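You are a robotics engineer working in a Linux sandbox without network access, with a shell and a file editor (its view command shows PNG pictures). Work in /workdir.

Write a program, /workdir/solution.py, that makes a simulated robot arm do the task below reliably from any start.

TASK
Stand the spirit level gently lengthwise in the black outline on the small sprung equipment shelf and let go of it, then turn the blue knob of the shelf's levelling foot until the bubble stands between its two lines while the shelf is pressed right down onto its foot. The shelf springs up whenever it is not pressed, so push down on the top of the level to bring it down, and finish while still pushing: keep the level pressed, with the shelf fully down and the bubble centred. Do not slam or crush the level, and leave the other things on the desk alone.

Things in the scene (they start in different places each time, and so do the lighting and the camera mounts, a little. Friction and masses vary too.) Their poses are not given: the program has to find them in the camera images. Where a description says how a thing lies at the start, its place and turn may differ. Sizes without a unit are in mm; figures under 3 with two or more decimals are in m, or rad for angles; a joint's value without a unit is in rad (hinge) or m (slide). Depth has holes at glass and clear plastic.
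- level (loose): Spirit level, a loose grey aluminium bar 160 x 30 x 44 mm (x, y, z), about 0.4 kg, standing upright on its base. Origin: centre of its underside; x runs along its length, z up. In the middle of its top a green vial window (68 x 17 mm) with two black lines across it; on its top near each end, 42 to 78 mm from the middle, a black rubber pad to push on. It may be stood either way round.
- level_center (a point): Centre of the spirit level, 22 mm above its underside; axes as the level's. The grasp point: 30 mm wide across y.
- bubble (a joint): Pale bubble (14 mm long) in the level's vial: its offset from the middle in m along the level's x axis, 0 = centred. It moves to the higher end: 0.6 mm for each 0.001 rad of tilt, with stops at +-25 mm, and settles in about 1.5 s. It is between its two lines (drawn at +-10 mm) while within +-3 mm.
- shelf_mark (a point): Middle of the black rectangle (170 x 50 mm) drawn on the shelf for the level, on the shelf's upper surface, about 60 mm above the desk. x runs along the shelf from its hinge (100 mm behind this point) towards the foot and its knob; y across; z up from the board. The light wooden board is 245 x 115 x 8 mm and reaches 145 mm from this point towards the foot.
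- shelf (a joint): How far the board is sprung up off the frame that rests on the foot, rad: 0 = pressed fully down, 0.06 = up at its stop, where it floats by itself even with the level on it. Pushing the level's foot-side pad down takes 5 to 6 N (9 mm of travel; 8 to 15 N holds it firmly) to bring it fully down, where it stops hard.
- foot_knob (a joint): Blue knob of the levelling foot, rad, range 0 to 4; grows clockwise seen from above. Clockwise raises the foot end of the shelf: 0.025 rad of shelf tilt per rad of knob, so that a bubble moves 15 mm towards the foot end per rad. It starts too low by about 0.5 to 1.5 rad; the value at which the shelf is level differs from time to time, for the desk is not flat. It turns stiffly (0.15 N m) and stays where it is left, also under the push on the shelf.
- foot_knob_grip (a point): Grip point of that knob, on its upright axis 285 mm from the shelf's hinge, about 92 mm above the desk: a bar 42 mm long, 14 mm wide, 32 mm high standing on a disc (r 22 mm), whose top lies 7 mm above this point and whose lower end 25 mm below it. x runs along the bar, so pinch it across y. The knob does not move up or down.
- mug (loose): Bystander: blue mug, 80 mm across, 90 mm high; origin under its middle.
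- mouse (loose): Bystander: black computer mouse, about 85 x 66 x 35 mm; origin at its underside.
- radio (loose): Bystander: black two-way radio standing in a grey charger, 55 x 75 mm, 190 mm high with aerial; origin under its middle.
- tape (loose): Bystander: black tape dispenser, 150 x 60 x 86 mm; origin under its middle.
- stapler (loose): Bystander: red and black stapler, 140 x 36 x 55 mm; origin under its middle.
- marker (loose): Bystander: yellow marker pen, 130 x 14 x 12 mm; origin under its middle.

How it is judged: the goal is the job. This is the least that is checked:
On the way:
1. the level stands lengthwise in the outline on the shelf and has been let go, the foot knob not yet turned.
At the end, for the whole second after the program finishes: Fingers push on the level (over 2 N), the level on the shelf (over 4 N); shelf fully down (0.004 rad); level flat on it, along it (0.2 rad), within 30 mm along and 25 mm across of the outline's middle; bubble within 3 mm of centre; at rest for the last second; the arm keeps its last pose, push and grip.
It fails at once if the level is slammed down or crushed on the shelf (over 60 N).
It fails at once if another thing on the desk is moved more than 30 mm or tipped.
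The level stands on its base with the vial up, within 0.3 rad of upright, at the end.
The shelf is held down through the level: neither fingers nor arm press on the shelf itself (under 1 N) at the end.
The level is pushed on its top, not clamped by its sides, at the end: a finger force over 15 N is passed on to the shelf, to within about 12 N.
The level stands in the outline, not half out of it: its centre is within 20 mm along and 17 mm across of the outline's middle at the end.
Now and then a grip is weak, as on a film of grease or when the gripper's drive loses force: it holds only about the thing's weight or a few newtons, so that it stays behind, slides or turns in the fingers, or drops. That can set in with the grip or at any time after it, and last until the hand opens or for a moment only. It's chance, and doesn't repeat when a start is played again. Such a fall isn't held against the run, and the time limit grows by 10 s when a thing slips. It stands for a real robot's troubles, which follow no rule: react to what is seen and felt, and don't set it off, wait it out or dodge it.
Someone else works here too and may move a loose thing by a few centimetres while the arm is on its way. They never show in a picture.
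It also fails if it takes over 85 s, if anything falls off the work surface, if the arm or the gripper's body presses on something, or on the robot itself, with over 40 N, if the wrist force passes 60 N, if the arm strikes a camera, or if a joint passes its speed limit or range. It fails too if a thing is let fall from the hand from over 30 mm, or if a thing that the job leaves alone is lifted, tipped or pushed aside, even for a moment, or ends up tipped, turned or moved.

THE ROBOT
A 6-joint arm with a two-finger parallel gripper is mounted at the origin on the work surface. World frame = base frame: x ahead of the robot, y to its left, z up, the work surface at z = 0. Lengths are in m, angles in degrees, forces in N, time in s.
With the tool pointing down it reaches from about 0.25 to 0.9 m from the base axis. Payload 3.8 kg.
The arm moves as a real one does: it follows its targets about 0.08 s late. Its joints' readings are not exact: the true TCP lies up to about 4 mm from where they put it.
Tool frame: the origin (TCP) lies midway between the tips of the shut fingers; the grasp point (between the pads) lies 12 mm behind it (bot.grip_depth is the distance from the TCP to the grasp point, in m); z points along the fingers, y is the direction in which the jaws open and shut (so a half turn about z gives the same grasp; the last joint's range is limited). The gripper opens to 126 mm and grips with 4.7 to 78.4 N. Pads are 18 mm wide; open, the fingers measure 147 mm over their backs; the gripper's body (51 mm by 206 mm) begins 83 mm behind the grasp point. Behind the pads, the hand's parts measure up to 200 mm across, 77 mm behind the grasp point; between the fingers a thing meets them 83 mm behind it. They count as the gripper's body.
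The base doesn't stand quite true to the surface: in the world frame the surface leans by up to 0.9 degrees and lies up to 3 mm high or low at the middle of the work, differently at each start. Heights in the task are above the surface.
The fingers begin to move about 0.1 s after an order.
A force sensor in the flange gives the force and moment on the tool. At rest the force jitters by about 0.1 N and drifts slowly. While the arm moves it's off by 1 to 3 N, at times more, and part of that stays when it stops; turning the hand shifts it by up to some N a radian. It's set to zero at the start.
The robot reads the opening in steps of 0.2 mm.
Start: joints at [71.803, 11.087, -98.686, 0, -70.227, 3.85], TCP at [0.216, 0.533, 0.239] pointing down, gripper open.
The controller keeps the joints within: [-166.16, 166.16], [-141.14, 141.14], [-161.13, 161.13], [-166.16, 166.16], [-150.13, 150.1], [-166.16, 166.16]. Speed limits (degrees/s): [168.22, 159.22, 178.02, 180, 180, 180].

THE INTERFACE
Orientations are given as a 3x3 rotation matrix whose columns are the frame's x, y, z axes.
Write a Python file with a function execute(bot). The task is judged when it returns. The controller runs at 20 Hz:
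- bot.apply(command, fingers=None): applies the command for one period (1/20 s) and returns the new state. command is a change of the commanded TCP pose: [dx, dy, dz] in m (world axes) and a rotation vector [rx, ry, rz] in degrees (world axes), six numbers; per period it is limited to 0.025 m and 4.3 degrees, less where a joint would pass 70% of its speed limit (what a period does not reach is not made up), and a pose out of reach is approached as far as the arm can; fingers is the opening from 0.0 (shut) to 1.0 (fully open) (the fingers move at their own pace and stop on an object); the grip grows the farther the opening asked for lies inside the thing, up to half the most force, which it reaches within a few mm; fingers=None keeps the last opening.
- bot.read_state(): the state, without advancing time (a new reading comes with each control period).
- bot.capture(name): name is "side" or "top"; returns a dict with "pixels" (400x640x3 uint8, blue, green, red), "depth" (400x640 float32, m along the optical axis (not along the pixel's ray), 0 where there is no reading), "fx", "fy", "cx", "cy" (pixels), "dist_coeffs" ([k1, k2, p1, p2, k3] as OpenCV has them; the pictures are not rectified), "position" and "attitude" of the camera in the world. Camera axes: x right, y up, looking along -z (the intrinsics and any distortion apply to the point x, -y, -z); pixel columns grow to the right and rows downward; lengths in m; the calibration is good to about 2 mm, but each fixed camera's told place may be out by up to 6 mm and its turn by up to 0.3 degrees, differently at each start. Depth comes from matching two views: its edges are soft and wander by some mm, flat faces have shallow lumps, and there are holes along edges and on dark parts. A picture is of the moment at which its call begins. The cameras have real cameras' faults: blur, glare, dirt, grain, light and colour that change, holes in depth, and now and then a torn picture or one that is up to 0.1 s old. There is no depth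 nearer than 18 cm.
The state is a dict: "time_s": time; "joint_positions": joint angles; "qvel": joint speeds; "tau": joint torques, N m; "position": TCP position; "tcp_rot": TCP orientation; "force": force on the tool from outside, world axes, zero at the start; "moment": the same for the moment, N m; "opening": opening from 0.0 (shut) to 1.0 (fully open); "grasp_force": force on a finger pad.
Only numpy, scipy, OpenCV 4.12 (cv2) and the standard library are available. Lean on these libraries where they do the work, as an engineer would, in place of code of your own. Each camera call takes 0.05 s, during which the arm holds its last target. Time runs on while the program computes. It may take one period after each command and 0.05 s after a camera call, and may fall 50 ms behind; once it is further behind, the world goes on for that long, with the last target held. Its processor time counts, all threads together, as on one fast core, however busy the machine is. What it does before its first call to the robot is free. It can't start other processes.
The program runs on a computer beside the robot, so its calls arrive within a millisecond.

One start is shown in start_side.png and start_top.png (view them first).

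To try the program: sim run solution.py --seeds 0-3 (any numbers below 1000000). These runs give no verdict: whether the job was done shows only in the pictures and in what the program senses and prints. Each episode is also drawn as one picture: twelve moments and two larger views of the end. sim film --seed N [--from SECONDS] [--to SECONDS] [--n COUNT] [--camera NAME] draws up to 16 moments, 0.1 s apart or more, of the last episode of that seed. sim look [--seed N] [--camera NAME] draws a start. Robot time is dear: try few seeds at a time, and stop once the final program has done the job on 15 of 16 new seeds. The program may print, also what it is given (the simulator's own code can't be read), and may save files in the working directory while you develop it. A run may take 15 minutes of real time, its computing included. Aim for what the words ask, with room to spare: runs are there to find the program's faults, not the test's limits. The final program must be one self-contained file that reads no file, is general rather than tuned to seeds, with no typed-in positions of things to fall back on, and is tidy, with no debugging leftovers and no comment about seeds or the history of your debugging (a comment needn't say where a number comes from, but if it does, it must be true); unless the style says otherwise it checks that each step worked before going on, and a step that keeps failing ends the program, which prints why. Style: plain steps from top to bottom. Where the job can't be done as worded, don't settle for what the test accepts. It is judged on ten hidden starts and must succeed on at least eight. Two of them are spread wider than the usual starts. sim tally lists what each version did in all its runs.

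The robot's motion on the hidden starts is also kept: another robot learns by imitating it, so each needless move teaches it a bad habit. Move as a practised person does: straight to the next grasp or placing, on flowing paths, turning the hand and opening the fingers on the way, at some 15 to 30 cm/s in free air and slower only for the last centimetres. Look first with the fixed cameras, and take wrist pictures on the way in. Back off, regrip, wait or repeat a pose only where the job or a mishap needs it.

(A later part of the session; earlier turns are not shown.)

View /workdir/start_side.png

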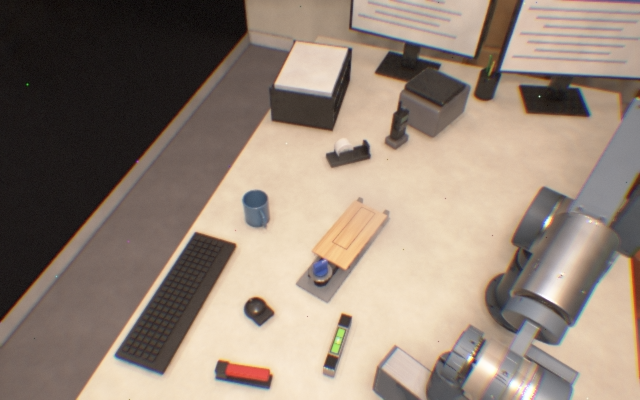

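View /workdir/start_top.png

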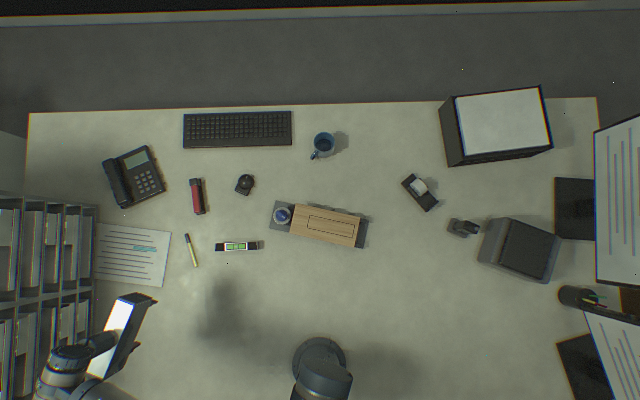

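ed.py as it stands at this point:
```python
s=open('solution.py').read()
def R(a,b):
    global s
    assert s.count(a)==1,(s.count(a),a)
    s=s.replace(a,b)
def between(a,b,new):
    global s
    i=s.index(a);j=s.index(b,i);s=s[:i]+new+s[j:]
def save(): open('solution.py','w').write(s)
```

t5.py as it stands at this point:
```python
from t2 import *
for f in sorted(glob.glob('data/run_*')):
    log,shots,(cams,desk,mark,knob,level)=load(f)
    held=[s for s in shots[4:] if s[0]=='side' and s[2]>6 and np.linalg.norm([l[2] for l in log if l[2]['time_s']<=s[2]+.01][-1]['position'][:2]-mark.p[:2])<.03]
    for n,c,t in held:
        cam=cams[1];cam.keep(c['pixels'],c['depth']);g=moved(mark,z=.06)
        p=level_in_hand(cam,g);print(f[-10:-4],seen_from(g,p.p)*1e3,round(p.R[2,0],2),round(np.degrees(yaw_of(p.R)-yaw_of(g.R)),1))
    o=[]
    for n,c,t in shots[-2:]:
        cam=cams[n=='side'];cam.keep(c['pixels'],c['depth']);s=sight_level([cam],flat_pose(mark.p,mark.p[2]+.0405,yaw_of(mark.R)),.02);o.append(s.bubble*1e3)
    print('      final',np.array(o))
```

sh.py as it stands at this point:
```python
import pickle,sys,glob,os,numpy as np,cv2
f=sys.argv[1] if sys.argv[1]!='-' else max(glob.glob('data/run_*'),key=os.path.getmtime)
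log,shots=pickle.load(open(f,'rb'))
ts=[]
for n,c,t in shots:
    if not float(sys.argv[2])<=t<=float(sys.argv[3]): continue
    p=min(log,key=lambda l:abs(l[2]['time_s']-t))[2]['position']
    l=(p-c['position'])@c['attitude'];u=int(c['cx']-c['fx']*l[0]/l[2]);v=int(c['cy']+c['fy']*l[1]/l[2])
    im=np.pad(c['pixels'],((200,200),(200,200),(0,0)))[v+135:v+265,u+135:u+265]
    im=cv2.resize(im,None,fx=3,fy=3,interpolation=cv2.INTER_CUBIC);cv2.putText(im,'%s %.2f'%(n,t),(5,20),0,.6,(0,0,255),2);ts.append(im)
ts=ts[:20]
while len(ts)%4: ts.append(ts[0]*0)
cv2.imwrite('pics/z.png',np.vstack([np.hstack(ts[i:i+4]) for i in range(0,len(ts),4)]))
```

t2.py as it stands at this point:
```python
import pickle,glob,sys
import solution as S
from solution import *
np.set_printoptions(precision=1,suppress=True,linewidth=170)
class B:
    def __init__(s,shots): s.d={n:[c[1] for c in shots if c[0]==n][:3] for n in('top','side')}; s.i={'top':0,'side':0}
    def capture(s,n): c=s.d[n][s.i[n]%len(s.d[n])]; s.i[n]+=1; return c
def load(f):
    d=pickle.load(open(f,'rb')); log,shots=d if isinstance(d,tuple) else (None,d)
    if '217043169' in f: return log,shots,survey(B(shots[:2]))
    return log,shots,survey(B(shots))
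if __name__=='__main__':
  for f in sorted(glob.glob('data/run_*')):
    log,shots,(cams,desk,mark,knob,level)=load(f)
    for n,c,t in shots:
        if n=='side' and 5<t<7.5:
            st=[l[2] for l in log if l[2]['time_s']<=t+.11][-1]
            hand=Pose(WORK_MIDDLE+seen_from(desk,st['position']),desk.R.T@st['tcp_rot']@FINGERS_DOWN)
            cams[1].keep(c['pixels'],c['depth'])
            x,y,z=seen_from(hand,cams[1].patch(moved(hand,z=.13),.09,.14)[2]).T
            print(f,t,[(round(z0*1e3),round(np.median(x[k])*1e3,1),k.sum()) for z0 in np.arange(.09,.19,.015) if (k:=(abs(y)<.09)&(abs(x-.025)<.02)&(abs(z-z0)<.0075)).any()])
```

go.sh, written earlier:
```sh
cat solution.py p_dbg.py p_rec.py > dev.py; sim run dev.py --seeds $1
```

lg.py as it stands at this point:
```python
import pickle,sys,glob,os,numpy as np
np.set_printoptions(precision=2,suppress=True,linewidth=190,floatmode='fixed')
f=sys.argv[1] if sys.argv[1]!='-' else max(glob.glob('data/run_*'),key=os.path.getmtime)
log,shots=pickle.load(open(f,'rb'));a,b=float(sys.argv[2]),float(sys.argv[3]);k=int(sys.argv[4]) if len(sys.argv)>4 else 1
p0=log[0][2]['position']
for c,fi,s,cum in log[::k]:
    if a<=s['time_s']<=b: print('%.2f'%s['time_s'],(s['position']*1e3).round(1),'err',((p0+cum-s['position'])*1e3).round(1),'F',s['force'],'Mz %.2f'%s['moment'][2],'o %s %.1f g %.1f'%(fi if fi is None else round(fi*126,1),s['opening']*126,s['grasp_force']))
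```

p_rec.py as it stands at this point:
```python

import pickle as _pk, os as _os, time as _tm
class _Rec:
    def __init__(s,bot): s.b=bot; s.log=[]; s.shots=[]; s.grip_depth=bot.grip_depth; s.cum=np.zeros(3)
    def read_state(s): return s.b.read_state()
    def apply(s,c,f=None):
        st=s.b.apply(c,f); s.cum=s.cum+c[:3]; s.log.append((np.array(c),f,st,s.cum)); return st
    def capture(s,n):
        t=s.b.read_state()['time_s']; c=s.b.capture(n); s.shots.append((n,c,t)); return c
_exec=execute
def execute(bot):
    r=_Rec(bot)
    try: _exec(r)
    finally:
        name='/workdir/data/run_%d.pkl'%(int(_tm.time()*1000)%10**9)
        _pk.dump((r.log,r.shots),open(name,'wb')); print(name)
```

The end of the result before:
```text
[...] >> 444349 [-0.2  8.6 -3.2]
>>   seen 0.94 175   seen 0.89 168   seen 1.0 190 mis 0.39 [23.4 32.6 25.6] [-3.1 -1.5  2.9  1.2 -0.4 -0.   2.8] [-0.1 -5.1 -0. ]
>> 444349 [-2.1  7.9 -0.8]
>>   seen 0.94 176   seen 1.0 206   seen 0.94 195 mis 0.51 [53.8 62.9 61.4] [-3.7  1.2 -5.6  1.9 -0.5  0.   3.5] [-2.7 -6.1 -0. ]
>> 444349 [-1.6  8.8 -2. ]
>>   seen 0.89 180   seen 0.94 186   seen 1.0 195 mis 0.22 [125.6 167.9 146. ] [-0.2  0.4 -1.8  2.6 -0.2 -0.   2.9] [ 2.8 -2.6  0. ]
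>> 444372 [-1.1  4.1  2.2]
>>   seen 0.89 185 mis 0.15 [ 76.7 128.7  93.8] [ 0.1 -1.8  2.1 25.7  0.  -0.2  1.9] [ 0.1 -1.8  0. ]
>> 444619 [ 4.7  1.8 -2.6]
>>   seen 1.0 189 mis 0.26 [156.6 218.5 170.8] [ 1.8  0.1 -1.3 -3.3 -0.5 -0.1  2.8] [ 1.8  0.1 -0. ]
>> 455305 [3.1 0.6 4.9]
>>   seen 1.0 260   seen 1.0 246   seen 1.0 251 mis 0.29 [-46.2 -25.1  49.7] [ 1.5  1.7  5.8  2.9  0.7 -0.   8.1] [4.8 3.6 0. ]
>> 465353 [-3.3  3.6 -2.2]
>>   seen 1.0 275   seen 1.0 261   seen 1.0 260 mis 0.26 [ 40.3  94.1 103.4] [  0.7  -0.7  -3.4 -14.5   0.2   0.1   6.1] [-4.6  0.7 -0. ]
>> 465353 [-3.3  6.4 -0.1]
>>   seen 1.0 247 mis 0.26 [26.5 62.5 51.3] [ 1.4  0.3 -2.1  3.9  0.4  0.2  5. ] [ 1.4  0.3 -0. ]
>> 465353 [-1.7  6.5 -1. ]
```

```bash
cd /workdir; cat > e3.py <<'E'
from ed import *
R("vial_green < 25 or vial_blue > 0.6 * vial_green","vial_green - vial_blue < 0.2 * values.mean()")
R('''        def scan(q, index, choices):
            trials = [np.r_[q[:index], choice, q[index + 1:]] for choice in choices]
            return min(trials, key=lambda q: np.sum(fit(q)[0] ** 2))
''','''        def cost(q):
            rest, mix = fit(q)
            return np.sum(rest ** 2) * (1 if mix[:, 1].sum() > 0 else 2)  # a dark spot is a shadow, not the bubble

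        def scan(q, index, choices):
            return min((np.r_[q[:index], choice, q[index + 1:]] for choice in choices), key=cost)
''')
R('''        q = np.array([0, 0, 0, 0, 0, 0, 2.0])
        if attempt == 0:
            q = scan(q, 0, range(-play_mm, play_mm + 1, 4))
        q = scan(q, 3, range(-24, 25, 4))
''','''        bubble_places = range(-24, 25, 4)
        q = scan(np.array([0, 0, 0, 0, 0, 0, 2.0]), 3, bubble_places)
        if attempt == 0:
            q = scan(scan(q, 0, range(-play_mm, play_mm + 1, 4)), 3, bubble_places)
''')
R("bubble_blue + bubble_red > 0.35 * vial_green","bubble_blue + bubble_red > 0.3 * values.mean()")
save()
E
python3 e3.py; python3 t5.py | grep -v final; sh go.sh 10-15 | grep -v drawn
```

```text
043169 [ 2.6  1.8 -2.3] 0.03 -1.0
285619 [0.5 1.2 4.8] 0.03 -0.6
286234 [ 2.4  4.4 -0.6] 0.03 0.4
291585 [ 7.5 -2.   3.5] 0.03 1.2
441194 [-0.   1.3  4.5] 0.03 -0.7
444349 [-0.2  8.6 -3.2] 0.03 0.0
444349 [-2.1  7.9 -0.8] 0.03 0.0
444349 [-1.6  8.8 -2. ] 0.03 0.0
444372 [1.8 1.7 2.2] 0.03 -1.1
444619 [ 4.7  1.8 -2.6] 0.03 1.2
455305 [4.9 0.8 4.9] 0.03 -1.0
465353 [-3.4  6.2 -2.2] 0.03 -1.0
465353 [-3.3  6.4 -0.1] -0.09 -0.1
465353 [-3.   6.2 -1. ] 0.03 0.0
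seed 10: ran (16.76 s, 0.51 s of it while the program computed)
  peaks (forces smoothed over 0.04 s; joint_speed as a share of its limit): {'wrist_N': 12.04, 'joint_speed': 0.62}
  printed:
    0.6 sight_level S([431.7 175.1  44. ] y8.7 s0.0 b=-0.5 w=16.0) t:-0.5/16 s:-0.6/16
    0.6 survey [500.  100.    0.2] y0.0 s-0.7 | [ 577.  -116.2   64.3] y79.9 s2.0 | [609.6  65.8  99. ] y51.0 s0.0 | [431.7 175.1  44. ] y8.7 s0.0 
    2.9 sight_level None t:- s:-
    3.8 pick_up 0.0 
    6.2 level_in_hand [ 575.5 -110.2  124.4] y80.6 s2.0 
    7.3 set_down [ 2.  -3.7 -0.1] 
    9.1 sight_level S([ 576.8 -117.5  108.3] y80.0 s2.0 b=25.5 w=16.0) s:24.6/16 t:25.3/16 s:25.8/10 rel [ 0.2 -0.1 -0. ]
    10.1 pinch_knob None tcp [611.   62.1  81.2] y51.0 s-0.0 tgt [611.3  62.3  81.7] y51.0 s-0.0
    10.2 sight_level S([ 576.8 -117.4  108.3] y80.3 s2.0 b=25.6 w=16.0) t:25.3/16 s:25.8/16 rel [ 0.3 -0.1 -0. ]
    11.6 turn_knob [610.8  62.4  99. ] y11.3 s0.0 tcp [610.5  63.3  80.7] y11.3 s0.1 tgt [609.5  64.1  80.3] y11.3 s-0.0
    14.6 press None tcp [580.5 -64.2 113.1] y-14.9 s-22.7 tgt [580.5 -64.3 112. ] y-15.0 s-22.7
    15.1 sight_level S([ 576.2 -118.5  104.8] y80.0 s-0.0 b=-0.9 w=16.0) t:-1.5/16 s:-0.3/16 rel [-1.   0.3 -3.4]
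    15.4 sight_level S([ 576.3 -118.4  104.8] y79.9 s-0.0 b=-1.0 w=16.0) t:-1.4/16 s:-0.7/16 rel [-0.9  0.3 -3.4]
    knob turned by 0.69 rad; pressed down, the bubble is at -1.0 mm
    done: the shelf is held down and the bubble is centred
    /workdir/data/run_217711438.pkl
seed 11: ran (25.27 s, 0.88 s of it while the program computed)
  peaks (forces smoothed over 0.04 s; joint_speed as a share of its limit): {'wrist_N': 28.34, 'joint_speed': 0.59}
  printed:
    0.6 sight_level S([396.1 324.1  44. ] y-65.9 s-0.0 b=0.5 w=16.0) t:0.9/16 s:0.1/16
    0.7 survey [500.  100.   -1.1] y0.0 s0.2 | [ 572.5 -149.5   63.8] y76.7 s2.0 | [614.9  30.5  99. ] y43.0 s0.0 | [396.1 324.1  44. ] y-65.9 s-0.0 
    2.6 sight_level S([395.2 324.9  44. ] y-64.0 s-0.0 b=4.7 w=9.6) t:None/1 s:4.7/10
    3.5 pick_up 0.0 
    6.5 level_in_hand [ 571.4 -147.8  127.6] y79.7 s2.0 
    7.5 set_down [2.2 2.4 0.1] 
    9.3 sight_level S([ 572.4 -152.4  107.7] y77.4 s2.0 b=25.3 w=16.0) s:27.2/16 t:25.1/14 s:25.5/16 rel [-1.3 -0.5 -0. ]
    10.3 pinch_knob None tcp [617.4  33.3  82.4] y43.1 s0.0 tgt [617.3  32.1  82. ] y43.0 s-0.0
    10.4 sight_level S([ 572.5 -152.   107.8] y76.8 s2.0 b=24.6 w=16.0) t:25.1/16 s:24.1/16 rel [-1.  -0.5 -0. ]
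    11.8 turn_knob [618.2  32.9  99. ] y3.3 s0.0 tcp [619.9  31.6  82. ] y3.6 s0.2 tgt [620.6  27.9  79.4] y3.3 s-0.0
    14.7 press None tcp [579.2 -92.  106.3] y-17.4 s-22.6 tgt [578.8 -93.1 104.5] y-17.5 s-22.7
    15.2 sight_level S([ 572.3 -150.9  104.3] y76.9 s-0.0 b=-2.2 w=16.0) t:-1.0/12 s:-3.1/16 rel [ 0.  -0.2 -3.5]
    15.5 sight_level S([ 572.4 -151.1  104.3] y77.0 s-0.0 b=-3.6 w=16.0) t:-2.9/15 s:-4.2/16 rel [-0.2 -0.2 -3.5]
    15.9 sight_level S([ 572.3 -151.2  104.3] y77.0 s-0.0 b=-3.4 w=15.8) t:-2.7/16 s:-4.1/15 rel [-0.3 -0.2 -3.5]
    knob turned by 0.69 rad; pressed down, the bubble is at -3.5 mm
    18.8 pinch_knob None tcp [618.6  33.   83.3] y3.3 s0.1 tgt [618.4  32.3  82. ] y3.3 s0.0
    19.8 turn_knob [618.6  32.5  99. ] y-10.0 s0.0 tcp [618.2  32.4  82.9] y-10.0 s0.1 tgt [617.3  31.4  85.4] y-10.0 s0.0
    22.8 press None tcp [579.2 -92.1 107.1] y-17.5 s-22.6 tgt [578.8 -93.1 105.2] y-17.5 s-22.7
    23.3 sight_level S([ 571.  -151.1  104.3] y78.5 s0.0 b=0.5 w=16.0) t:1.5/16 s:-0.6/14 rel [-0.5  1.  -3.5]
    23.6 sight_level S([ 571.1 -150.9  104.3] y78.3 s0.0 b=-0.4 w=14.3) t:0.6/14 s:-1.4/14 rel [-0.2  1.  -3.5]
    23.9 sight_level S([ 571.3 -151.2  104.3] y78.6 s0.0 b=-0.2 w=16.0) t:0.7/16 s:-1.2/15 rel [-0.6  0.8 -3.5]
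    knob turned by 0.23 rad; pressed down, the bubble is at -0.3 mm
    done: the shelf is held down and the bubble is centred
    /workdir/data/run_217718908.pkl
seed 12: ran (24.36 s, 0.76 s of it while the program computed)
  peaks (forces smoothed over 0.04 s; joint_speed as a share of its limit): {'wrist_N': 18.79, 'joint_speed': 0.56}
  printed:
    0.6 sight_level S([376.4 334.2  44. ] y-54.6 s-0.0 b=0.7 w=16.0) t:1.0/16 s:0.5/16
    0.7 survey [500.  100.   -0.2] y0.0 s0.7 | [592.7 -37.5  64.4] y80.7 s2.0 | [622.6 144.9  99. ] y31.9 s0.0 | [376.4 334.2  44. ] y-54.6 s-0.0 
    2.5 sight_level S([375.6 334.   44. ] y-54.3 s-0.0 b=0.9 w=5.9) t:None/2 s:0.9/6
    3.4 pick_up 0.0 
    6.2 level_in_hand [588.8 -37.1 124.8] y80.7 s2.0 
    7.3 set_down [ 3.6 -3.4 -0.1] 
    9.2 sight_level S([595.6 -41.1 108.3] y80.7 s2.0 b=24.8 w=16.0) s:- t:24.8/16 s:None/9 rel [-1.5 -3.5 -0. ]
    the grip on the knob is not firm
    17.5 pinch_knob None tcp [622.3 142.8  78.3] y31.7 s0.0 tgt [620.2 145.9  75.6] y31.9 s-0.0
    17.6 sight_level S([595.8 -41.2 108.3] y80.8 s2.0 b=24.8 w=16.0) t:24.8/16 s:None/12 rel [-1.6 -3.7  0. ]
    19.0 turn_knob [622.1 143.   99. ] y-7.8 s0.0 tcp [621.8 144.1  78.4] y-7.9 s0.2 tgt [621.  145.7  77.7] y-7.8 s-0.0
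    21.8 press None tcp [600.3  12.3 109.7] y-14.1 s-22.7 tgt [600.2  12.5 108.7] y-14.3 s-22.7
    22.3 sight_level S([595.2 -42.5 104.9] y80.7 s-0.0 b=3.2 w=15.7) t:3.1/14 s:3.2/16 rel [-3.1 -3.3 -3.4]
    22.6 sight_level S([595.4 -42.4 104.9] y80.7 s-0.0 b=1.2 w=16.0) t:1.2/16 s:None/12 rel [-3.  -3.4 -3.4]
    23.0 sight_level S([594.9 -42.7 104.9] y80.3 s-0.0 b=1.2 w=16.0) t:1.2/16 s:None/13 rel [-3.4 -3.  -3.4]
    knob turned by 0.69 rad; pressed down, the bubble is at +1.2 mm
    done: the shelf is held down and the bubble is centred
    /workdir/data/run_217716810.pkl
seed 13: stopped at 37.07 s: the program stopped with an error, or used up its computing time (37.07 s, 1.82 s of it while the program computed)
  peaks (forces smoothed over 0.04 s; joint_speed as a share of its limit): {'wrist_N': 31.75, 'joint_speed': 0.6}; upsets: ['level was moved 32 mm at 1.3 s']
  printed:
    Traceback (most recent call last):
      File "/workdir/dev.py", line 957, in execute
        _pk.dump((r.log,r.shots),open(name,'wb')); print(name)
        ~~~~~~~~^^^^^^^^^^^^^^^^^^^^^^^^^^^^^^^^^
    OSError: [Errno 27] File too large
    0.6 sight_level S([419.9 393.3  44. ] y-48.5 s-0.0 b=0.3 w=16.0) t:0.5/9 s:0.1/16
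    0.7 survey [500.  100.    1.3] y0.0 s-0.5 | [499.7 -48.7  63.4] y83.1 s2.0 | [522.  134.8  99. ] y42.1 s0.0 | [419.9 393.3  44. ] y-48.5 s-0.0 
    2.5 sight_level S([402.7 366.7  44. ] y-47.9 s-0.0 b=-0.2 w=4.4) t:-0.2/1 s:None/4
    the level has been moved
    3.7 pick_up 0.0 
    6.4 level_in_hand [501.2 -51.3 121.8] y83.7 s2.0 
    7.4 set_down [-2.2  1.   0. ] 
    9.2 sight_level S([497.  -63.5 106.9] y86.5 s2.0 b=None w=4.3) s:27.3/13 t:- s:None/4 rel [-13.5   1.    0. ]
    the level does not stand in the outline
    9.9 sight_level S([499.6 -51.1 107.2] y83.3 s0.0 b=25.5 w=5.8) t:25.5/6 s:- rel [-0.9 -0.1 -0.1]
    9.9 find_level_again [499.6 -51.1 107.2] y83.3 s0.0 
    11.5 sight_level S([498.8 -51.8 107.2] y82.7 s0.0 b=28.8 w=14.3) t:- s:28.8/14 rel [-1.7  0.6 -0.1]
    12.4 pick_up 0.0 
    13.1 level_in_hand [500.2 -42.  128.6] y83.1 s2.0 
    14.2 set_down [ 1.  -0.7 -0. ] 
    16.0 sight_level None s:30.9/9 t:- s:-
    16.2 sight_level None t:- s:-
    the level does not stand in the outline
    17.0 sight_level S([501.6 -58.  106.8] y83.4 s0.0 b=25.8 w=5.0) t:25.8/5 s:- rel [-7.5 -3.  -0.3]
    17.0 find_level_again [501.6 -58.  106.8] y83.4 s0.0 
    18.6 sight_level S([501.1 -58.7 106.8] y82.6 s0.0 b=28.7 w=11.6) t:- s:28.7/12 rel [-8.3 -2.5 -0.3]
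    19.5 pick_up 0.0 
    20.2 level_in_hand [503.1 -51.6 131.4] y82.6 s2.0 
    21.0 set_down [-1.1 -0.4 -0. ] 
    22.8 sight_level S([500.2 -50.7 107.4] y83.2 s2.0 b=25.6 w=5.4) s:-13.2/8 t:25.6/5 s:-2.8/4 rel [-0.4 -0.7 -0. ]
    23.9 pinch_knob None tcp [520.5 135.6  82.5] y41.9 s0.1 tgt [518.6 138.   83. ] y42.1 s-0.0
    24.0 sight_level S([500.2 -50.6 107.4] y83.1 s2.0 b=26.1 w=5.2) t:26.1/5 s:- rel [-0.3 -0.7 -0. ]
    25.4 turn_knob [520.4 135.8  99. ] y2.4 s0.0 tcp [520.  135.7  82.7] y2.4 s-0.0 tgt [522.  137.3  85.7] y2.4 s-0.0
    28.1 press None tcp [497.7   5.7 110.1] y-11.7 s-22.7 tgt [497.6   5.8 109.2] y-11.7 s-22.7
    28.6 sight_level S([499.4 -49.1 103.9] y83.4 s-0.0 b=3.2 w=16.0) t:4.1/6 s:2.9/16 rel [ 0.9  0.3 -3.5]
    28.9 sight_level S([499.4 -49.1 103.9] y83.3 s-0.0 b=2.4 w=16.0) t:2.8/6 s:2.3/16 rel [ 0.9  0.3 -3.5]
    29.2 sight_level S([499.5 -49.5 103.9] y83.1 s-0.0 b=2.5 w=16.0) t:2.2/7 s:2.6/16 rel [ 0.6  0.1 -3.5]
    knob turned by 0.69 rad; pressed down, the bubble is at +2.5 mm
    32.2 pinch_knob None tcp [520.2 135.8  82.1] y2.4 s-0.0 tgt [520.6 135.9  82. ] y2.4 s-0.0
    33.1 turn_knob [520.3 135.6  99. ] y11.8 s0.0 tcp [520.3 135.6  82.1] y11.6 s-0.0 tgt [519.8 137.3  82.5] y11.8 s-0.0
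    35.9 press None tcp [497.6   5.9 109.5] y-11.6 s-22.7 tgt [497.6   5.8 108.6] y-11.7 s-22.7
    36.4 sight_level S([498.1 -49.9 103.9] y84.1 s0.0 b=1.5 w=16.0) t:1.7/7 s:1.3/16 rel [ 0.1  1.5 -3.5]
    36.7 sight_level S([498.1 -49.9 103.9] y84.1 s0.0 b=0.6 w=16.0) t:0.4/8 s:0.7/16 rel [ 0.1  1.5 -3.5]
    37.1 sight_level S([498.  -49.8 103.9] y84.4 s0.0 b=0.6 w=16.0) t:0.6/8 s:0.6/16 rel [ 0.1  1.5 -3.5]
    knob turned by -0.16 rad; pressed down, the bubble is at +0.6 mm
    done: the shelf is held down and the bubble is centred
seed 14: ran (18.06 s, 0.71 s of it while the program computed)
  peaks (forces smoothed over 0.04 s; joint_speed as a share of its limit): {'wrist_N': 22.42, 'joint_speed': 0.51}
  printed:
    0.6 sight_level S([408.1 217.8  44. ] y-48.8 s-0.0 b=1.1 w=16.0) t:1.2/16 s:1.0/16
    0.6 survey [500.  100.   -0.3] y0.0 s0.5 | [ 631.  -173.9   63. ] y100.7 s2.0 | [596.7   7.8  99. ] y74.6 s0.0 | [408.1 217.8  44. ] y-48.8 s-0.0 
    2.8 sight_level S([408.6 217.4  44. ] y-48.5 s-0.0 b=0.3 w=10.0) t:None/1 s:0.3/10
    3.7 pick_up 0.0 
    6.5 level_in_hand [ 632.6 -175.6  123.7] y101.1 s2.0 
    7.7 set_down [-0.1 -2.4 -0.1] 
    9.5 sight_level S([ 630.2 -174.8  107. ] y101.1 s2.0 b=21.9 w=16.0) s:None/14 t:21.9/16 s:- rel [ 0.8  1.  -0. ]
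    10.5 pinch_knob None tcp [597.3   5.7  82.2] y74.6 s0.1 tgt [596.9   5.8  81.8] y74.6 s0.0
    10.6 sight_level S([ 630.2 -174.8  107. ] y101.1 s2.0 b=22.0 w=16.0) t:22.0/16 s:- rel [ 0.8  1.  -0. ]
    12.3 turn_knob [596.6   6.5  99. ] y15.2 s0.0 tcp [595.6   7.3  83. ] y15.0 s-0.1 tgt [595.7  10.9  85.6] y15.2 s0.0
    15.2 press None tcp [ 611.1 -123.3  108. ] y6.2 s-22.7 tgt [ 611.2 -123.5  107.2] y6.2 s-22.7
    15.7 sight_level S([ 630.6 -175.1  103.5] y102.0 s0.0 b=1.2 w=16.0) t:1.2/15 s:None/16 rel [ 0.3  0.7 -3.5]
    16.0 sight_level S([ 630.6 -175.2  103.5] y102.0 s0.0 b=0.5 w=16.0) t:0.1/14 s:0.9/16 rel [ 0.2  0.7 -3.5]
    16.4 sight_level S([ 630.6 -175.2  103.5] y101.7 s0.0 b=-0.0 w=16.0) t:-0.0/14 s:None/16 rel [ 0.1  0.7 -3.5]
    16.8 sight_level S([ 630.6 -175.2  103.5] y101.7 s0.0 b=0.4 w=16.0) t:0.4/13 s:None/16 rel [ 0.2  0.7 -3.5]
    knob turned by 1.04 rad; pressed down, the bubble is at +0.2 mm
    done: the shelf is held down and the bubble is centred
    /workdir/data/run_217728691.pkl
seed 15: ran (19.07 s, 0.57 s of it while the program computed)
  peaks (forces smoothed over 0.04 s; joint_speed as a share of its limit): {'wrist_N': 18.42, 'joint_speed': 0.4}
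  printed:
    0.6 sight_level S([454.4 354.9  44. ] y27.2 s0.0 b=-0.1 w=16.0) t:-0.0/15 s:-0.2/16
    0.6 survey [500. 100.  -2.] y-0.0 s0.0 | [ 597.9 -111.1   64. ] y76.7 s2.0 | [640.4  68.8  99. ] y58.1 s0.0 | [454.4 354.9  44. ] y27.2 s0.0 
    2.5 sight_level None t:- s:-
    3.5 pick_up 0.0 
    6.4 level_in_hand [ 593.2 -102.   125.2] y76.7 s2.0 
    7.7 set_down [ 6.4 -2.6 -0. ] 
    9.4 sight_level S([ 600.9 -116.5  107.8] y77.4 s2.0 b=25.5 w=16.0) s:- t:25.1/16 s:26.0/16 rel [-3.  -4.1  0. ]
    12.0 pinch_knob None tcp [644.2  68.2  82.9] y58.3 s0.1 tgt [643.6  66.3  81.2] y58.1 s-0.0
    12.1 sight_level S([ 600.7 -116.4  107.8] y77.1 s2.0 b=24.7 w=16.0) t:24.7/16 s:24.6/10 rel [-3.  -3.9  0. ]
    13.5 turn_knob [644.6  67.4  99. ] y18.4 s0.0 tcp [646.   67.3  83.7] y18.5 s0.2 tgt [646.8  65.9  80.9] y18.4 s-0.0
    16.6 press None tcp [611.9 -61.4 109.7] y-17.5 s-22.6 tgt [611.6 -62.3 107.8] y-17.5 s-22.7
    17.1 sight_level S([ 600.3 -116.6  104.5] y77.6 s0.0 b=-0.8 w=14.9) t:-2.0/12 s:0.1/15 rel [-3.4 -3.6 -3.4]
    17.4 sight_level S([ 600.3 -116.6  104.5] y77.6 s0.0 b=-1.7 w=14.9) t:-2.5/11 s:-1.1/15 rel [-3.4 -3.6 -3.4]
    17.8 sight_level S([ 600.3 -116.5  104.5] y76.6 s-0.0 b=-1.8 w=16.0) t:-2.5/11 s:-1.2/16 rel [-3.2 -3.6 -3.4]
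    knob turned by 0.69 rad; pressed down, the bubble is at -1.7 mm
    done: the shelf is held down and the bubble is centred
    /workdir/data/run_217732463.pkl
6 run
```

```bash
cd /workdir; python3 lg.py data/run_217716810.pkl 9.1 17.6 3;echo; python3 lg.py data/run_217732463.pkl 9.8 12 2; ls -laS data | head -4
cat > t8.py <<'E'
import pickle,glob,os
for f in glob.glob('data/run_*'):
    try: pickle.load(open(f,'rb'))
    except Exception: print(f); os.remove(f)
E
python3 t8.py
sed -i "s/s.shots.append((n,c,t))/s.shots.append((n,{**c,'depth':c['depth'].astype('f2')},t))/; s/_pk.dump((r.log,r.shots)/_pk.dump((r.log,r.shots[:24]+r.shots[24:][-6:])/" p_rec.py
sim film --seed 13 --from 9 --to 10 --n 2 --camera top; sh go.sh 13 | tail -2;python3 sh.py - 1 17
```

View /workdir/pics/z.png

```text
9.31 [625.00 141.20  82.60] err [0.20 0.90 0.30] F [0.03 1.21 1.06] Mz 0.00 o 25.2 39.9 g 0.0
9.46 [624.90 141.90  82.60] err [0.30 0.10 0.30] F [-0.55  0.84  0.67] Mz 0.01 o 22.8 28.4 g 0.0
9.61 [624.80 142.40  82.60] err [ 0.30 -0.20  0.30] F [-5.57  8.89  2.84] Mz 0.09 o 20.4 22.6 g 4.7
9.76 [624.60 143.50  82.60] err [-0.50 -0.30  0.40] F [-0.90  1.10  0.45] Mz 0.02 o 22.2 21.7 g 0.1
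9.91 [623.80 143.40  82.10] err [ 0.10 -0.20  0.90] F [-0.49  0.50  0.17] Mz 0.02 o 19.8 21.7 g 0.0
10.06 [623.70 143.50  81.80] err [ 0.20 -0.20  1.20] F [-4.53  9.67  4.75] Mz 0.09 o 17.4 19.6 g 4.6
10.21 [623.20 144.50  81.90] err [-0.20  0.30  1.30] F [-0.19  1.45  0.14] Mz -0.00 o 19.2 18.7 g 0.0
10.36 [622.70 144.60  82.30] err [0.30 0.20 0.80] F [-0.37  1.29 -0.06] Mz 0.00 o 16.8 18.7 g 0.0
10.51 [622.70 144.60  82.70] err [0.20 0.20 0.30] F [-0.14  1.45 -5.67] Mz 0.18 o 14.4 16.6 g 15.1
10.66 [622.70 144.60  82.70] err [ 0.30  0.20 -0.10] F [ 0.82  0.60 -6.07] Mz 0.17 o 12.0 15.9 g 34.5
10.81 [622.80 144.60  82.70] err [ 0.10  0.10 -0.50] F [-1.94  2.89 -1.44] Mz 0.18 o 9.6 15.9 g 34.5
10.96 [622.90 144.60  82.60] err [-0.20  0.40 -0.40] F [-3.56  2.96  3.46] Mz 0.18 o 7.2 15.9 g 34.5
11.11 [622.80 144.70  82.70] err [-0.50  0.30 -0.40] F [-0.01 -0.41 -1.77] Mz 0.16 o 4.8 15.9 g 34.4
11.26 [622.80 144.70  82.70] err [-0.30  0.00 -0.60] F [ 0.79 -0.80 -1.65] Mz 0.17 o 2.4 15.9 g 34.4
11.41 [622.80 144.70  82.70] err [-0.20 -0.20 -0.70] F [ 0.75 -0.65 -1.89] Mz 0.16 o 0.0 15.9 g 34.4
11.56 [622.80 144.70  82.70] err [-0.00 -0.50 -0.90] F [ 0.53 -0.89 -1.74] Mz 0.16 o 0.0 15.9 g 34.4
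11.71 [622.80 144.70  82.70] err [ 0.10 -0.80 -1.10] F [ 0.75 -0.61 -1.89] Mz 0.17 o 0.0 15.9 g 34.4
11.86 [622.80 144.70  82.70] err [ 0.20 -1.00 -1.20] F [ 0.73 -0.46 -1.70] Mz 0.15 o 0.0 15.9 g 34.3
12.01 [622.80 144.70  82.70] err [ 0.40 -1.30 -1.40] F [ 0.79 -0.57 -1.59] Mz 0.13 o 0.0 15.9 g 34.2
12.16 [622.80 144.70  82.70] err [ 0.60 -1.50 -1.60] F [ 0.93 -0.72 -1.81] Mz 0.11 o 0.0 15.9 g 34.1
12.31 [623.00 144.50  82.70] err [ 0.40 -1.00 -1.70] F [-3.40  9.98 -0.15] Mz 0.16 o 15.5 15.7 g 34.5
12.46 [623.00 144.50  82.70] err [-0.10  0.30 -1.80] F [-2.73 10.38 -0.54] Mz 0.12 o 15.5 15.9 g 21.8
12.61 [623.00 144.50  82.70] err [-0.40  1.70 -1.90] F [-2.21 10.94 -0.90] Mz 0.16 o 15.5 15.9 g 19.5
12.76 [623.00 144.50  82.70] err [-0.80  3.20 -2.10] F [-2.51 11.05 -0.85] Mz 0.19 o 15.5 16.1 g 20.4
12.91 [622.90 144.60  82.70] err [-1.00  4.50 -2.20] F [-0.98  5.27 -0.98] Mz 0.14 o 15.7 16.1 g 16.6
13.06 [622.80 145.00  82.70] err [-0.90  4.00 -2.30] F [ 2.14 -8.68 -1.04] Mz 0.19 o 15.7 15.9 g 29.0
13.21 [622.80 144.90  82.70] err [-0.50  2.50 -2.40] F [ 0.44 -8.90  0.54] Mz 0.08 o 15.7 16.1 g 12.9
13.36 [622.80 144.90  82.70] err [-0.40  1.00 -2.40] F [ 0.50 -8.67  0.46] Mz 0.07 o 8.0 16.1 g 12.3
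13.51 [622.80 144.90  82.70] err [-0.30 -0.70 -2.50] F [  1.31 -10.81   0.52] Mz 0.11 o 8.0 15.5 g 35.1
13.66 [623.00 144.70  82.70] err [-0.40 -1.90 -2.50] F [-3.08  1.32  1.17] Mz 0.17 o 8.0 15.2 g 35.6
13.81 [623.90 144.70  82.70] err [-1.20 -2.00 -2.50] F [-0.31  1.61  0.58] Mz 0.01 o 40.0 20.3 g 0.0
13.96 [624.00 143.70  81.70] err [-1.40 -0.90 -1.50] F [-0.53  1.16  0.54] Mz 0.01 o 25.2 38.8 g 0.0
14.11 [623.80 143.00  81.10] err [-1.30 -0.20 -0.90] F [-0.04  1.37  0.88] Mz -0.00 o 22.8 28.4 g 0.0
14.26 [623.10 142.60  80.60] err [-0.50  0.20 -0.40] F [-0.63  1.41  0.23] Mz 0.01 o 20.4 22.6 g 0.0
14.41 [623.10 142.50  80.50] err [-0.50  0.30 -0.40] F [-0.41  1.64  0.45] Mz 0.01 o 18.0 20.1 g 0.0
14.56 [622.70 143.20  80.40] err [-0.40 -0.10 -0.30] F [-5.12  6.32  3.72] Mz 0.09 o 15.6 17.8 g 3.4
14.71 [622.20 143.50  80.10] err [-0.80  0.80  0.40] F [-0.33  3.51  1.18] Mz 0.01 o 17.4 17.1 g 0.9
14.86 [621.20 143.20  79.40] err [0.20 1.20 1.10] F [-0.52  1.09  0.65] Mz -0.00 o 15.0 16.8 g 0.0
15.01 [621.20 143.20  79.40] err [0.10 1.30 1.10] F [-0.60  1.36  0.60] Mz 0.18 o 12.6 15.2 g 33.6
15.16 [621.20 143.20  79.40] err [0.10 1.30 1.00] F [-0.50  1.34  0.32] Mz 0.18 o 10.2 15.0 g 36.1
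15.31 [621.20 143.20  79.40] err [0.10 1.20 1.00] F [ 0.16 -1.95 -0.44] Mz 0.17 o 7.8 15.0 g 36.1
15.46 [621.20 143.30  79.40] err [0.10 0.60 0.80] F [ 0.20 -3.69 -2.52] Mz 0.13 o 14.6 15.0 g 35.9
15.61 [621.10 143.20  79.30] err [ 0.30 -0.00  0.70] F [ 1.21 -1.61  1.27] Mz 0.12 o 13.0 15.2 g 25.5
15.76 [621.10 143.20  79.40] err [ 0.50 -0.40  0.70] F [ 0.95 -1.47  1.11] Mz 0.17 o 10.6 15.0 g 36.2
15.91 [621.10 143.20  79.30] err [ 0.70 -0.80  0.70] F [ 0.67 -0.99  0.81] Mz 0.14 o 8.2 15.0 g 36.0
16.06 [621.10 143.20  79.40] err [ 0.80 -1.10  0.70] F [ 0.55 -0.85  1.02] Mz 0.14 o 5.8 15.0 g 35.9
16.21 [621.10 143.20  79.40] err [ 1.00 -1.40  0.50] F [ 2.71 -0.63 -8.99] Mz 0.12 o 3.4 15.0 g 35.9
16.36 [621.10 143.20  79.40] err [ 1.50 -1.60 -0.10] F [ 2.85 -0.68 -9.54] Mz 0.10 o 1.0 15.0 g 35.8
16.51 [621.10 143.20  79.50] err [ 1.90 -1.90 -0.80] F [ 2.41  0.96 -9.36] Mz 0.09 o 0.0 15.0 g 35.8
16.66 [621.30 143.00  79.40] err [ 1.80 -0.90 -1.30] F [-2.18 10.57 -7.73] Mz 0.20 o 14.6 15.0 g 36.4
16.81 [621.30 143.00  79.50] err [ 1.40  0.50 -1.90] F [-3.91 10.07 -6.02] Mz 0.13 o 14.8 15.2 g 22.2
16.96 [621.30 143.00  79.50] err [ 0.80  1.80 -2.30] F [-3.81 10.08 -5.52] Mz 0.14 o 14.8 15.2 g 17.5
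17.11 [621.40 143.00  79.40] err [ 0.20  3.10 -2.70] F [-6.18  9.30 -4.32] Mz 0.17 o 14.8 15.2 g 18.3
17.26 [621.30 143.30  79.40] err [-0.60  4.00 -3.00] F [-4.04 -0.48 -4.56] Mz 0.19 o 14.8 15.2 g 19.0
17.41 [621.40 143.30  79.30] err [-1.40  3.40 -3.10] F [-6.45 -2.12  7.78] Mz 0.18 o 12.4 15.0 g 32.3

9.89 [646.40  66.20  79.50] err [ 0.40 -0.90  0.10] F [-1.32  0.53  1.03] Mz 0.00 o 19.6 21.7 g 0.6
9.99 [646.10  66.30  79.50] err [ 0.40 -0.80  0.30] F [-11.30   7.35   7.51] Mz -0.08 o 20.6 20.1 g 6.7
10.09 [646.00  66.30  79.40] err [-0.90  0.20  0.70] F [-8.11  7.02  8.40] Mz -0.07 o 20.6 20.3 g 5.1
10.19 [645.50  66.10  79.80] err [-0.90  1.00  0.50] F [0.00 0.95 0.68] Mz -0.02 o 20.6 20.5 g 0.2
10.29 [645.40  66.10  80.20] err [-0.70  1.20  0.10] F [0.08 0.43 0.79] Mz 0.00 o 19.0 20.5 g 0.0
10.39 [645.10  66.30  80.40] err [-0.50  1.10 -0.10] F [-2.29  1.51 -1.46] Mz -0.01 o 17.4 19.4 g 1.1
10.49 [644.70  67.10  80.50] err [-0.20  0.40 -0.30] F [-1.74  0.64 -0.08] Mz -0.00 o 15.8 17.8 g 0.7
10.59 [644.40  67.70  80.80] err [-0.10 -0.10 -0.60] F [-1.05 -2.59 -3.29] Mz -0.10 o 14.2 16.4 g 7.5
10.69 [644.30  67.70  80.80] err [-0.10 -0.30 -0.80] F [-0.15 -2.35 -4.30] Mz -0.12 o 12.6 15.5 g 35.1
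10.79 [644.30  67.70  80.70] err [-0.10 -0.50 -1.00] F [-0.54 -2.42 -4.43] Mz -0.11 o 11.0 15.5 g 35.1
10.89 [644.30  67.70  80.70] err [-0.20 -0.80 -1.10] F [-1.15 -2.42 -3.87] Mz -0.11 o 9.4 15.5 g 35.1
10.99 [644.40  67.70  80.70] err [-0.30 -1.00 -1.30] F [-2.10 -2.44 -3.42] Mz -0.10 o 7.8 15.2 g 35.1
11.09 [644.40  67.70  80.70] err [-0.50 -1.20 -1.30] F [-2.39 -2.23  3.75] Mz -0.11 o 6.2 15.5 g 35.1
11.19 [644.30  67.70  80.70] err [-0.60 -1.40 -1.30] F [-1.03 -2.23 -1.79] Mz -0.12 o 4.6 15.5 g 35.1
11.29 [644.30  67.70  80.70] err [-0.60 -1.60 -1.40] F [-0.15 -2.23 -1.09] Mz -0.11 o 3.0 15.5 g 35.1
11.39 [644.30  67.70  80.70] err [-0.60 -1.80 -1.50] F [-0.00 -2.25 -0.87] Mz -0.12 o 1.4 15.5 g 35.1
11.49 [644.30  67.70  80.70] err [-0.60 -2.00 -1.60] F [ 0.24 -2.43 -1.13] Mz -0.12 o 0.0 15.5 g 35.1
11.59 [644.30  67.70  80.70] err [-0.50 -2.20 -1.60] F [ 0.04 -2.28 -0.95] Mz -0.12 o 0.0 15.5 g 35.1
11.69 [644.30  67.70  80.70] err [-0.50 -2.40 -1.70] F [ 0.14 -2.18 -0.81] Mz -0.12 o 0.0 15.5 g 35.1
11.79 [644.30  67.70  80.70] err [-0.50 -2.60 -1.70] F [ 0.28 -2.34 -0.98] Mz -0.12 o 0.0 15.5 g 35.1
11.89 [644.30  67.60  80.70] err [-0.40 -2.70 -1.80] F [-0.15 -0.15 -0.74] Mz -0.13 o 0.0 15.5 g 35.1
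11.99 [644.20  67.20  80.70] err [-0.30 -2.10 -1.80] F [-6.73  3.76  3.60] Mz -0.08 o 0.0 14.8 g 36.2
total 716648
-rw-r--r-- 1 agent agent 67108864 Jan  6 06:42 run_217731083.pkl
-rw-r--r-- 1 agent agent 45119100 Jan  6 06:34 run_217291585.pkl
-rw-r--r-- 1 agent agent 45112629 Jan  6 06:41 run_217718908.pkl
data/run_217731083.pkl
picture: /workdir/pics/part_0_13.png
seed 13 drawn, picture: /workdir/pics/film_27_13.png
1 run
```

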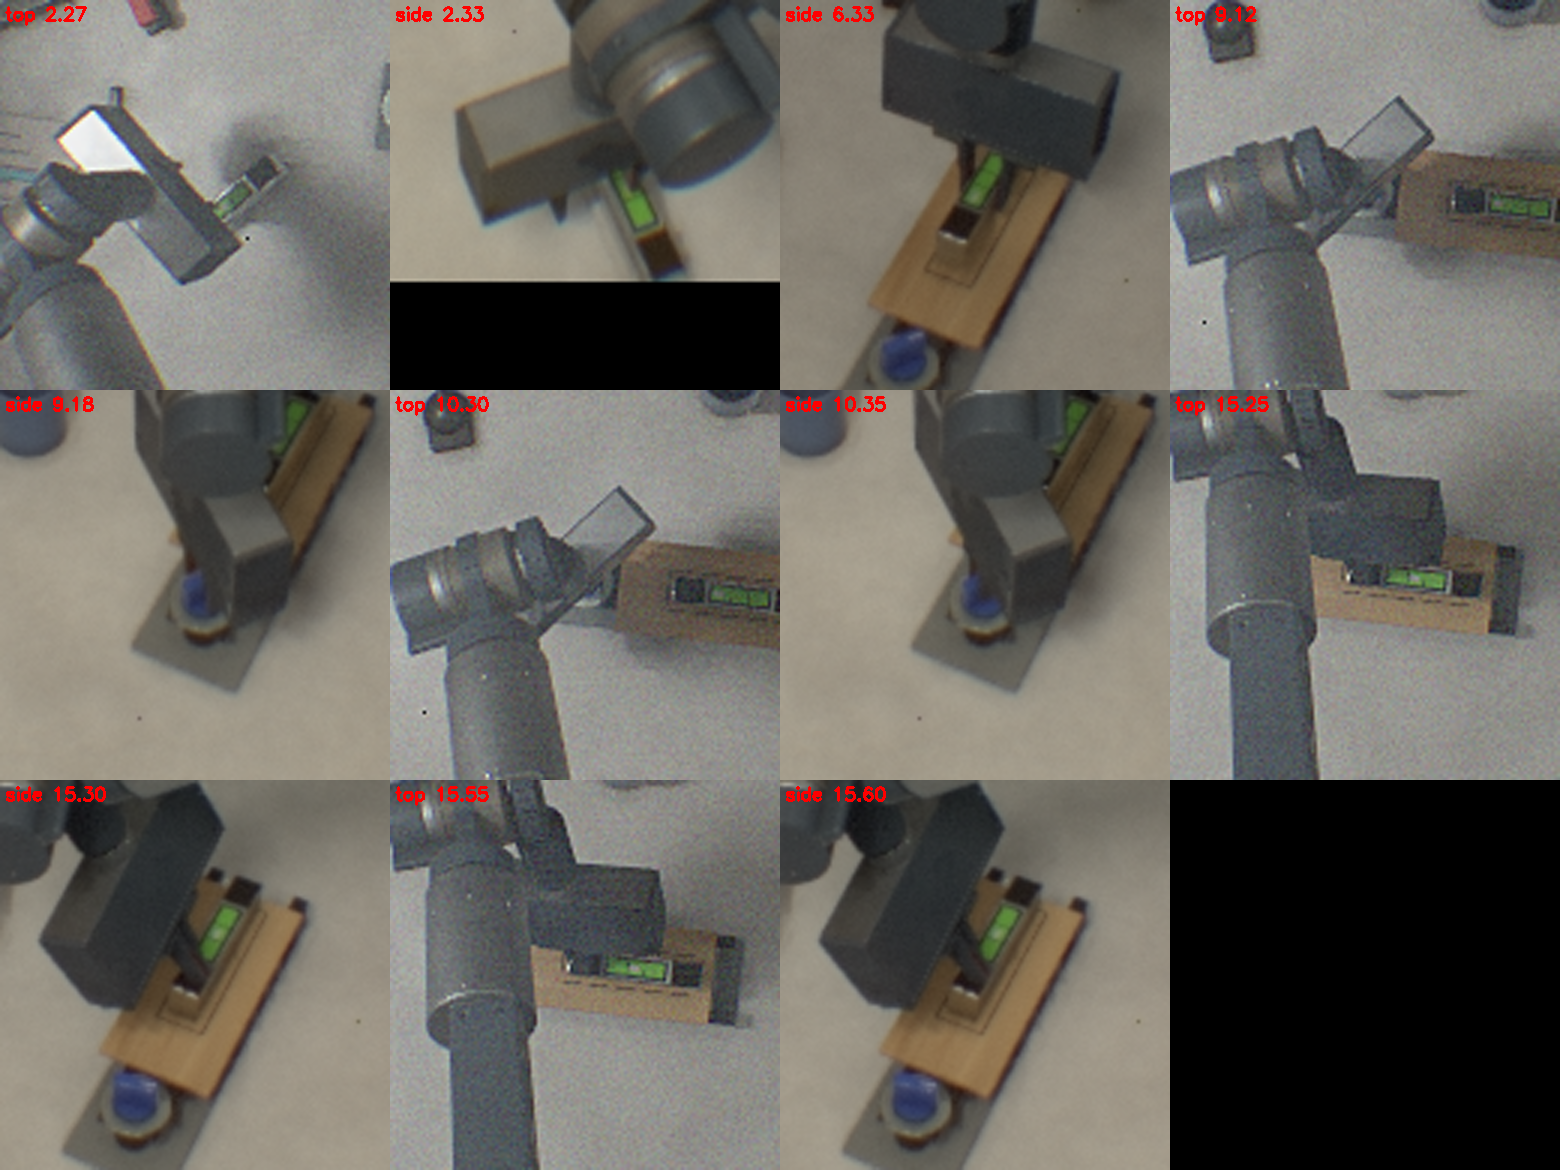

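```bash
cd /workdir; cat > t9.py <<'E'
from t2 import *
tiles=[];hov=[];A=[]
for f in sorted(glob.glob('data/*.pkl')):
    log,shots,(cams,desk,mark,knob,level)=load(f)
    my=yaw_of(mark.R);o=[]
    for c in cams:
        o.append(wrap(yaw_of(find_knob([c],mark).R)-my,np.pi))
    pts=[]
    for c in cams:
        P=seen_from(flat_pose(knob.p,0,my),c.patch(knob,.05,.05)[2]);w=np.clip((P[:,2]-.078)/.014,0,1)*(np.hypot(P[:,0],P[:,1])<.03)*(P[:,2]<.115);k=w>0
        C=np.cov(P[k,:2].T,aweights=w[k]);o.append(np.arctan2(2*C[0,1],C[0,0]-C[1,1])/2)
    sk=''
    if log:
        g=[l[2] for l in log if l[2]['grasp_force']>30 and l[2]['opening']*126<19]
        if g: sk='open %.1f Mz %.2f'%(g[0]['opening']*126,g[0]['moment'][2])
    print(f[-10:-4],np.degrees(o),round(np.degrees(wrap(yaw_of(knob.R)-my,np.pi))),sk);A.append(np.degrees(o))
    if log:
        for n,c,t in [s for s in shots if 1.5<s[2]<3.3][:2]: cams[n=='side'].keep(c['pixels'],c['depth'])
        s=sight_level(cams,level,.07);r,sc=search_level(cams,level,.07,.07)
        print('        hover',s and (seen_from(level,s.pose.p)*1e3,round(s.weight)),seen_from(level,r.p)*1e3,round(np.degrees(yaw_of(r.R)-yaw_of(level.R))),round(sc,2))
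        if not s: hov.append(np.hstack([c.plan_view(level,.15,.08,.0005)[0] for c in cams]))
A=np.array(A);print(np.mean(A[:,0]-A[:,1]),np.std(A[:,0]-A[:,1]),np.mean(A[:,2]-A[:,3]),np.std(A[:,2]-A[:,3]))
cv2.imwrite('pics/z.png',np.vstack(hov))
E
python3 t9.py
```

View /workdir/pics/z.png

```text
043169 [-22.1 -32.1 -22.  -30.4] -28 open 13.8 Mz -0.14
        hover (array([-0.5, -0.5,  0. ]), 6) [0. 0. 0.] 0 0.88
285619 [-30.7 -32.7 -29.4 -31.8] -32 open 13.8 Mz 0.22
        hover (array([21.3, 13.8,  0. ]), 16) [20. 16.  0.] 0 1.05
286234 [-28.8 -16.8 -29.5 -16.5] -22 open 14.5 Mz -0.07
        hover (array([3.4, 0.6, 0. ]), 16) [0. 0. 0.] 0 1.19
291585 [-16.  -20.  -15.3 -13. ] -18 open 14.3 Mz -0.11
        hover (array([18.3,  3.4,  0. ]), 4) [16.  4.  0.] -5 0.9
441194 [-30.7 -32.7 -29.4 -31.8] -32 open 14.1 Mz -0.11
        hover (array([21.3, 13.8,  0. ]), 16) [20. 16.  0.] 0 1.04
444349 [-33.9 -37.9 -33.6 -29.9] -36 open 13.8 Mz -0.06
        hover (array([-1.6, -0.6,  0. ]), 10) [ 4. -0.  0.] 0 1.07
444372 [-32.6 -32.6 -32.  -34.5] -33 open 13.8 Mz 0.03
        hover (array([1.7, 1. , 0. ]), 6) [0. 0. 0.] 0 1.13
444619 [-23.9 -11.9 -23.3 -13.8] -18 open 13.8 Mz -0.02
        hover (array([0.3, 1.1, 0. ]), 8) [4. 4. 0.] 5 0.93
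455305 [-28.2 -28.2 -27.7 -33.5] -28 open 15.0 Mz -0.10
        hover (array([-0.8, -0.3,  0. ]), 12) [0. 0. 0.] 0 1.15
465353 [-16.4 -22.4 -17.1 -19.2] -19 open 13.8 Mz 0.01
        hover (array([16.6,  6. ,  0. ]), 3) [16.  4.  0.] 0 0.75
711438 [-29.9 -27.9 -30.7 -23.5] -29 open 13.8 Mz 0.17
        hover None [0. 0. 0.] 0 0.46
716810 [-44.7 -52.7 -43.7 -40.8] -49 open 15.9 Mz 0.17
        hover (array([-0.3, -0.9,  0. ]), 6) [0. 0. 0.] 0 1.17
718908 [-36.7 -30.7 -38.7 -36.4] -34 open 14.5 Mz -0.09
        hover (array([-1.1, -0.5,  0. ]), 10) [0. 0. 0.] 0 1.13
728691 [-22.7 -30.7 -24.9 -22.5] -26 open 14.1 Mz -0.11
        hover (array([0.6, 0.1, 0. ]), 10) [0. 0. 0.] 0 1.1
732463 [-26.7  -6.7 -28.1 -14.5] -19 open 15.5 Mz -0.12
        hover None [0. 0. 0.] 0 0.67
764448 [-39.1 -43.1 -37.1 -45.2] -41 open 14.1 Mz 0.13
        hover (array([  9.5, -32.1,   0. ]), 1) [  8. -28.   0.] 0 0.92
714596 [-24.2 -28.2 -24.3 -29. ] -26 
714626 [-32.8 -22.8 -32.6 -16.7] -28 
728919 [-25.9  -9.9 -25.3 -12.4] -17 
729001 [-30.7 -28.7 -30.  -31.8] -30 
729025 [-32.  -34.  -33.5 -32.2] -33 
729119 [-16.  -20.  -15.7 -13. ] -18 
732891 [-32.6 -36.6 -34.5 -35.8] -35 
732975 [-16.4 -24.4 -16.  -20.7] -20 
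733021 [-26.2 -28.2 -28.3 -26. ] -27 
733213 [-12.2 -16.2 -17.4 -14.9] -14 
-0.15384615384615424 7.704605554183946 -1.9460947404471982 6.572731138382245
[ WARN:0@16.103] global loadsave.cpp:1063 imwrite_ Unsupported depth image for selected encoder is fallbacked to CV_8U.
```

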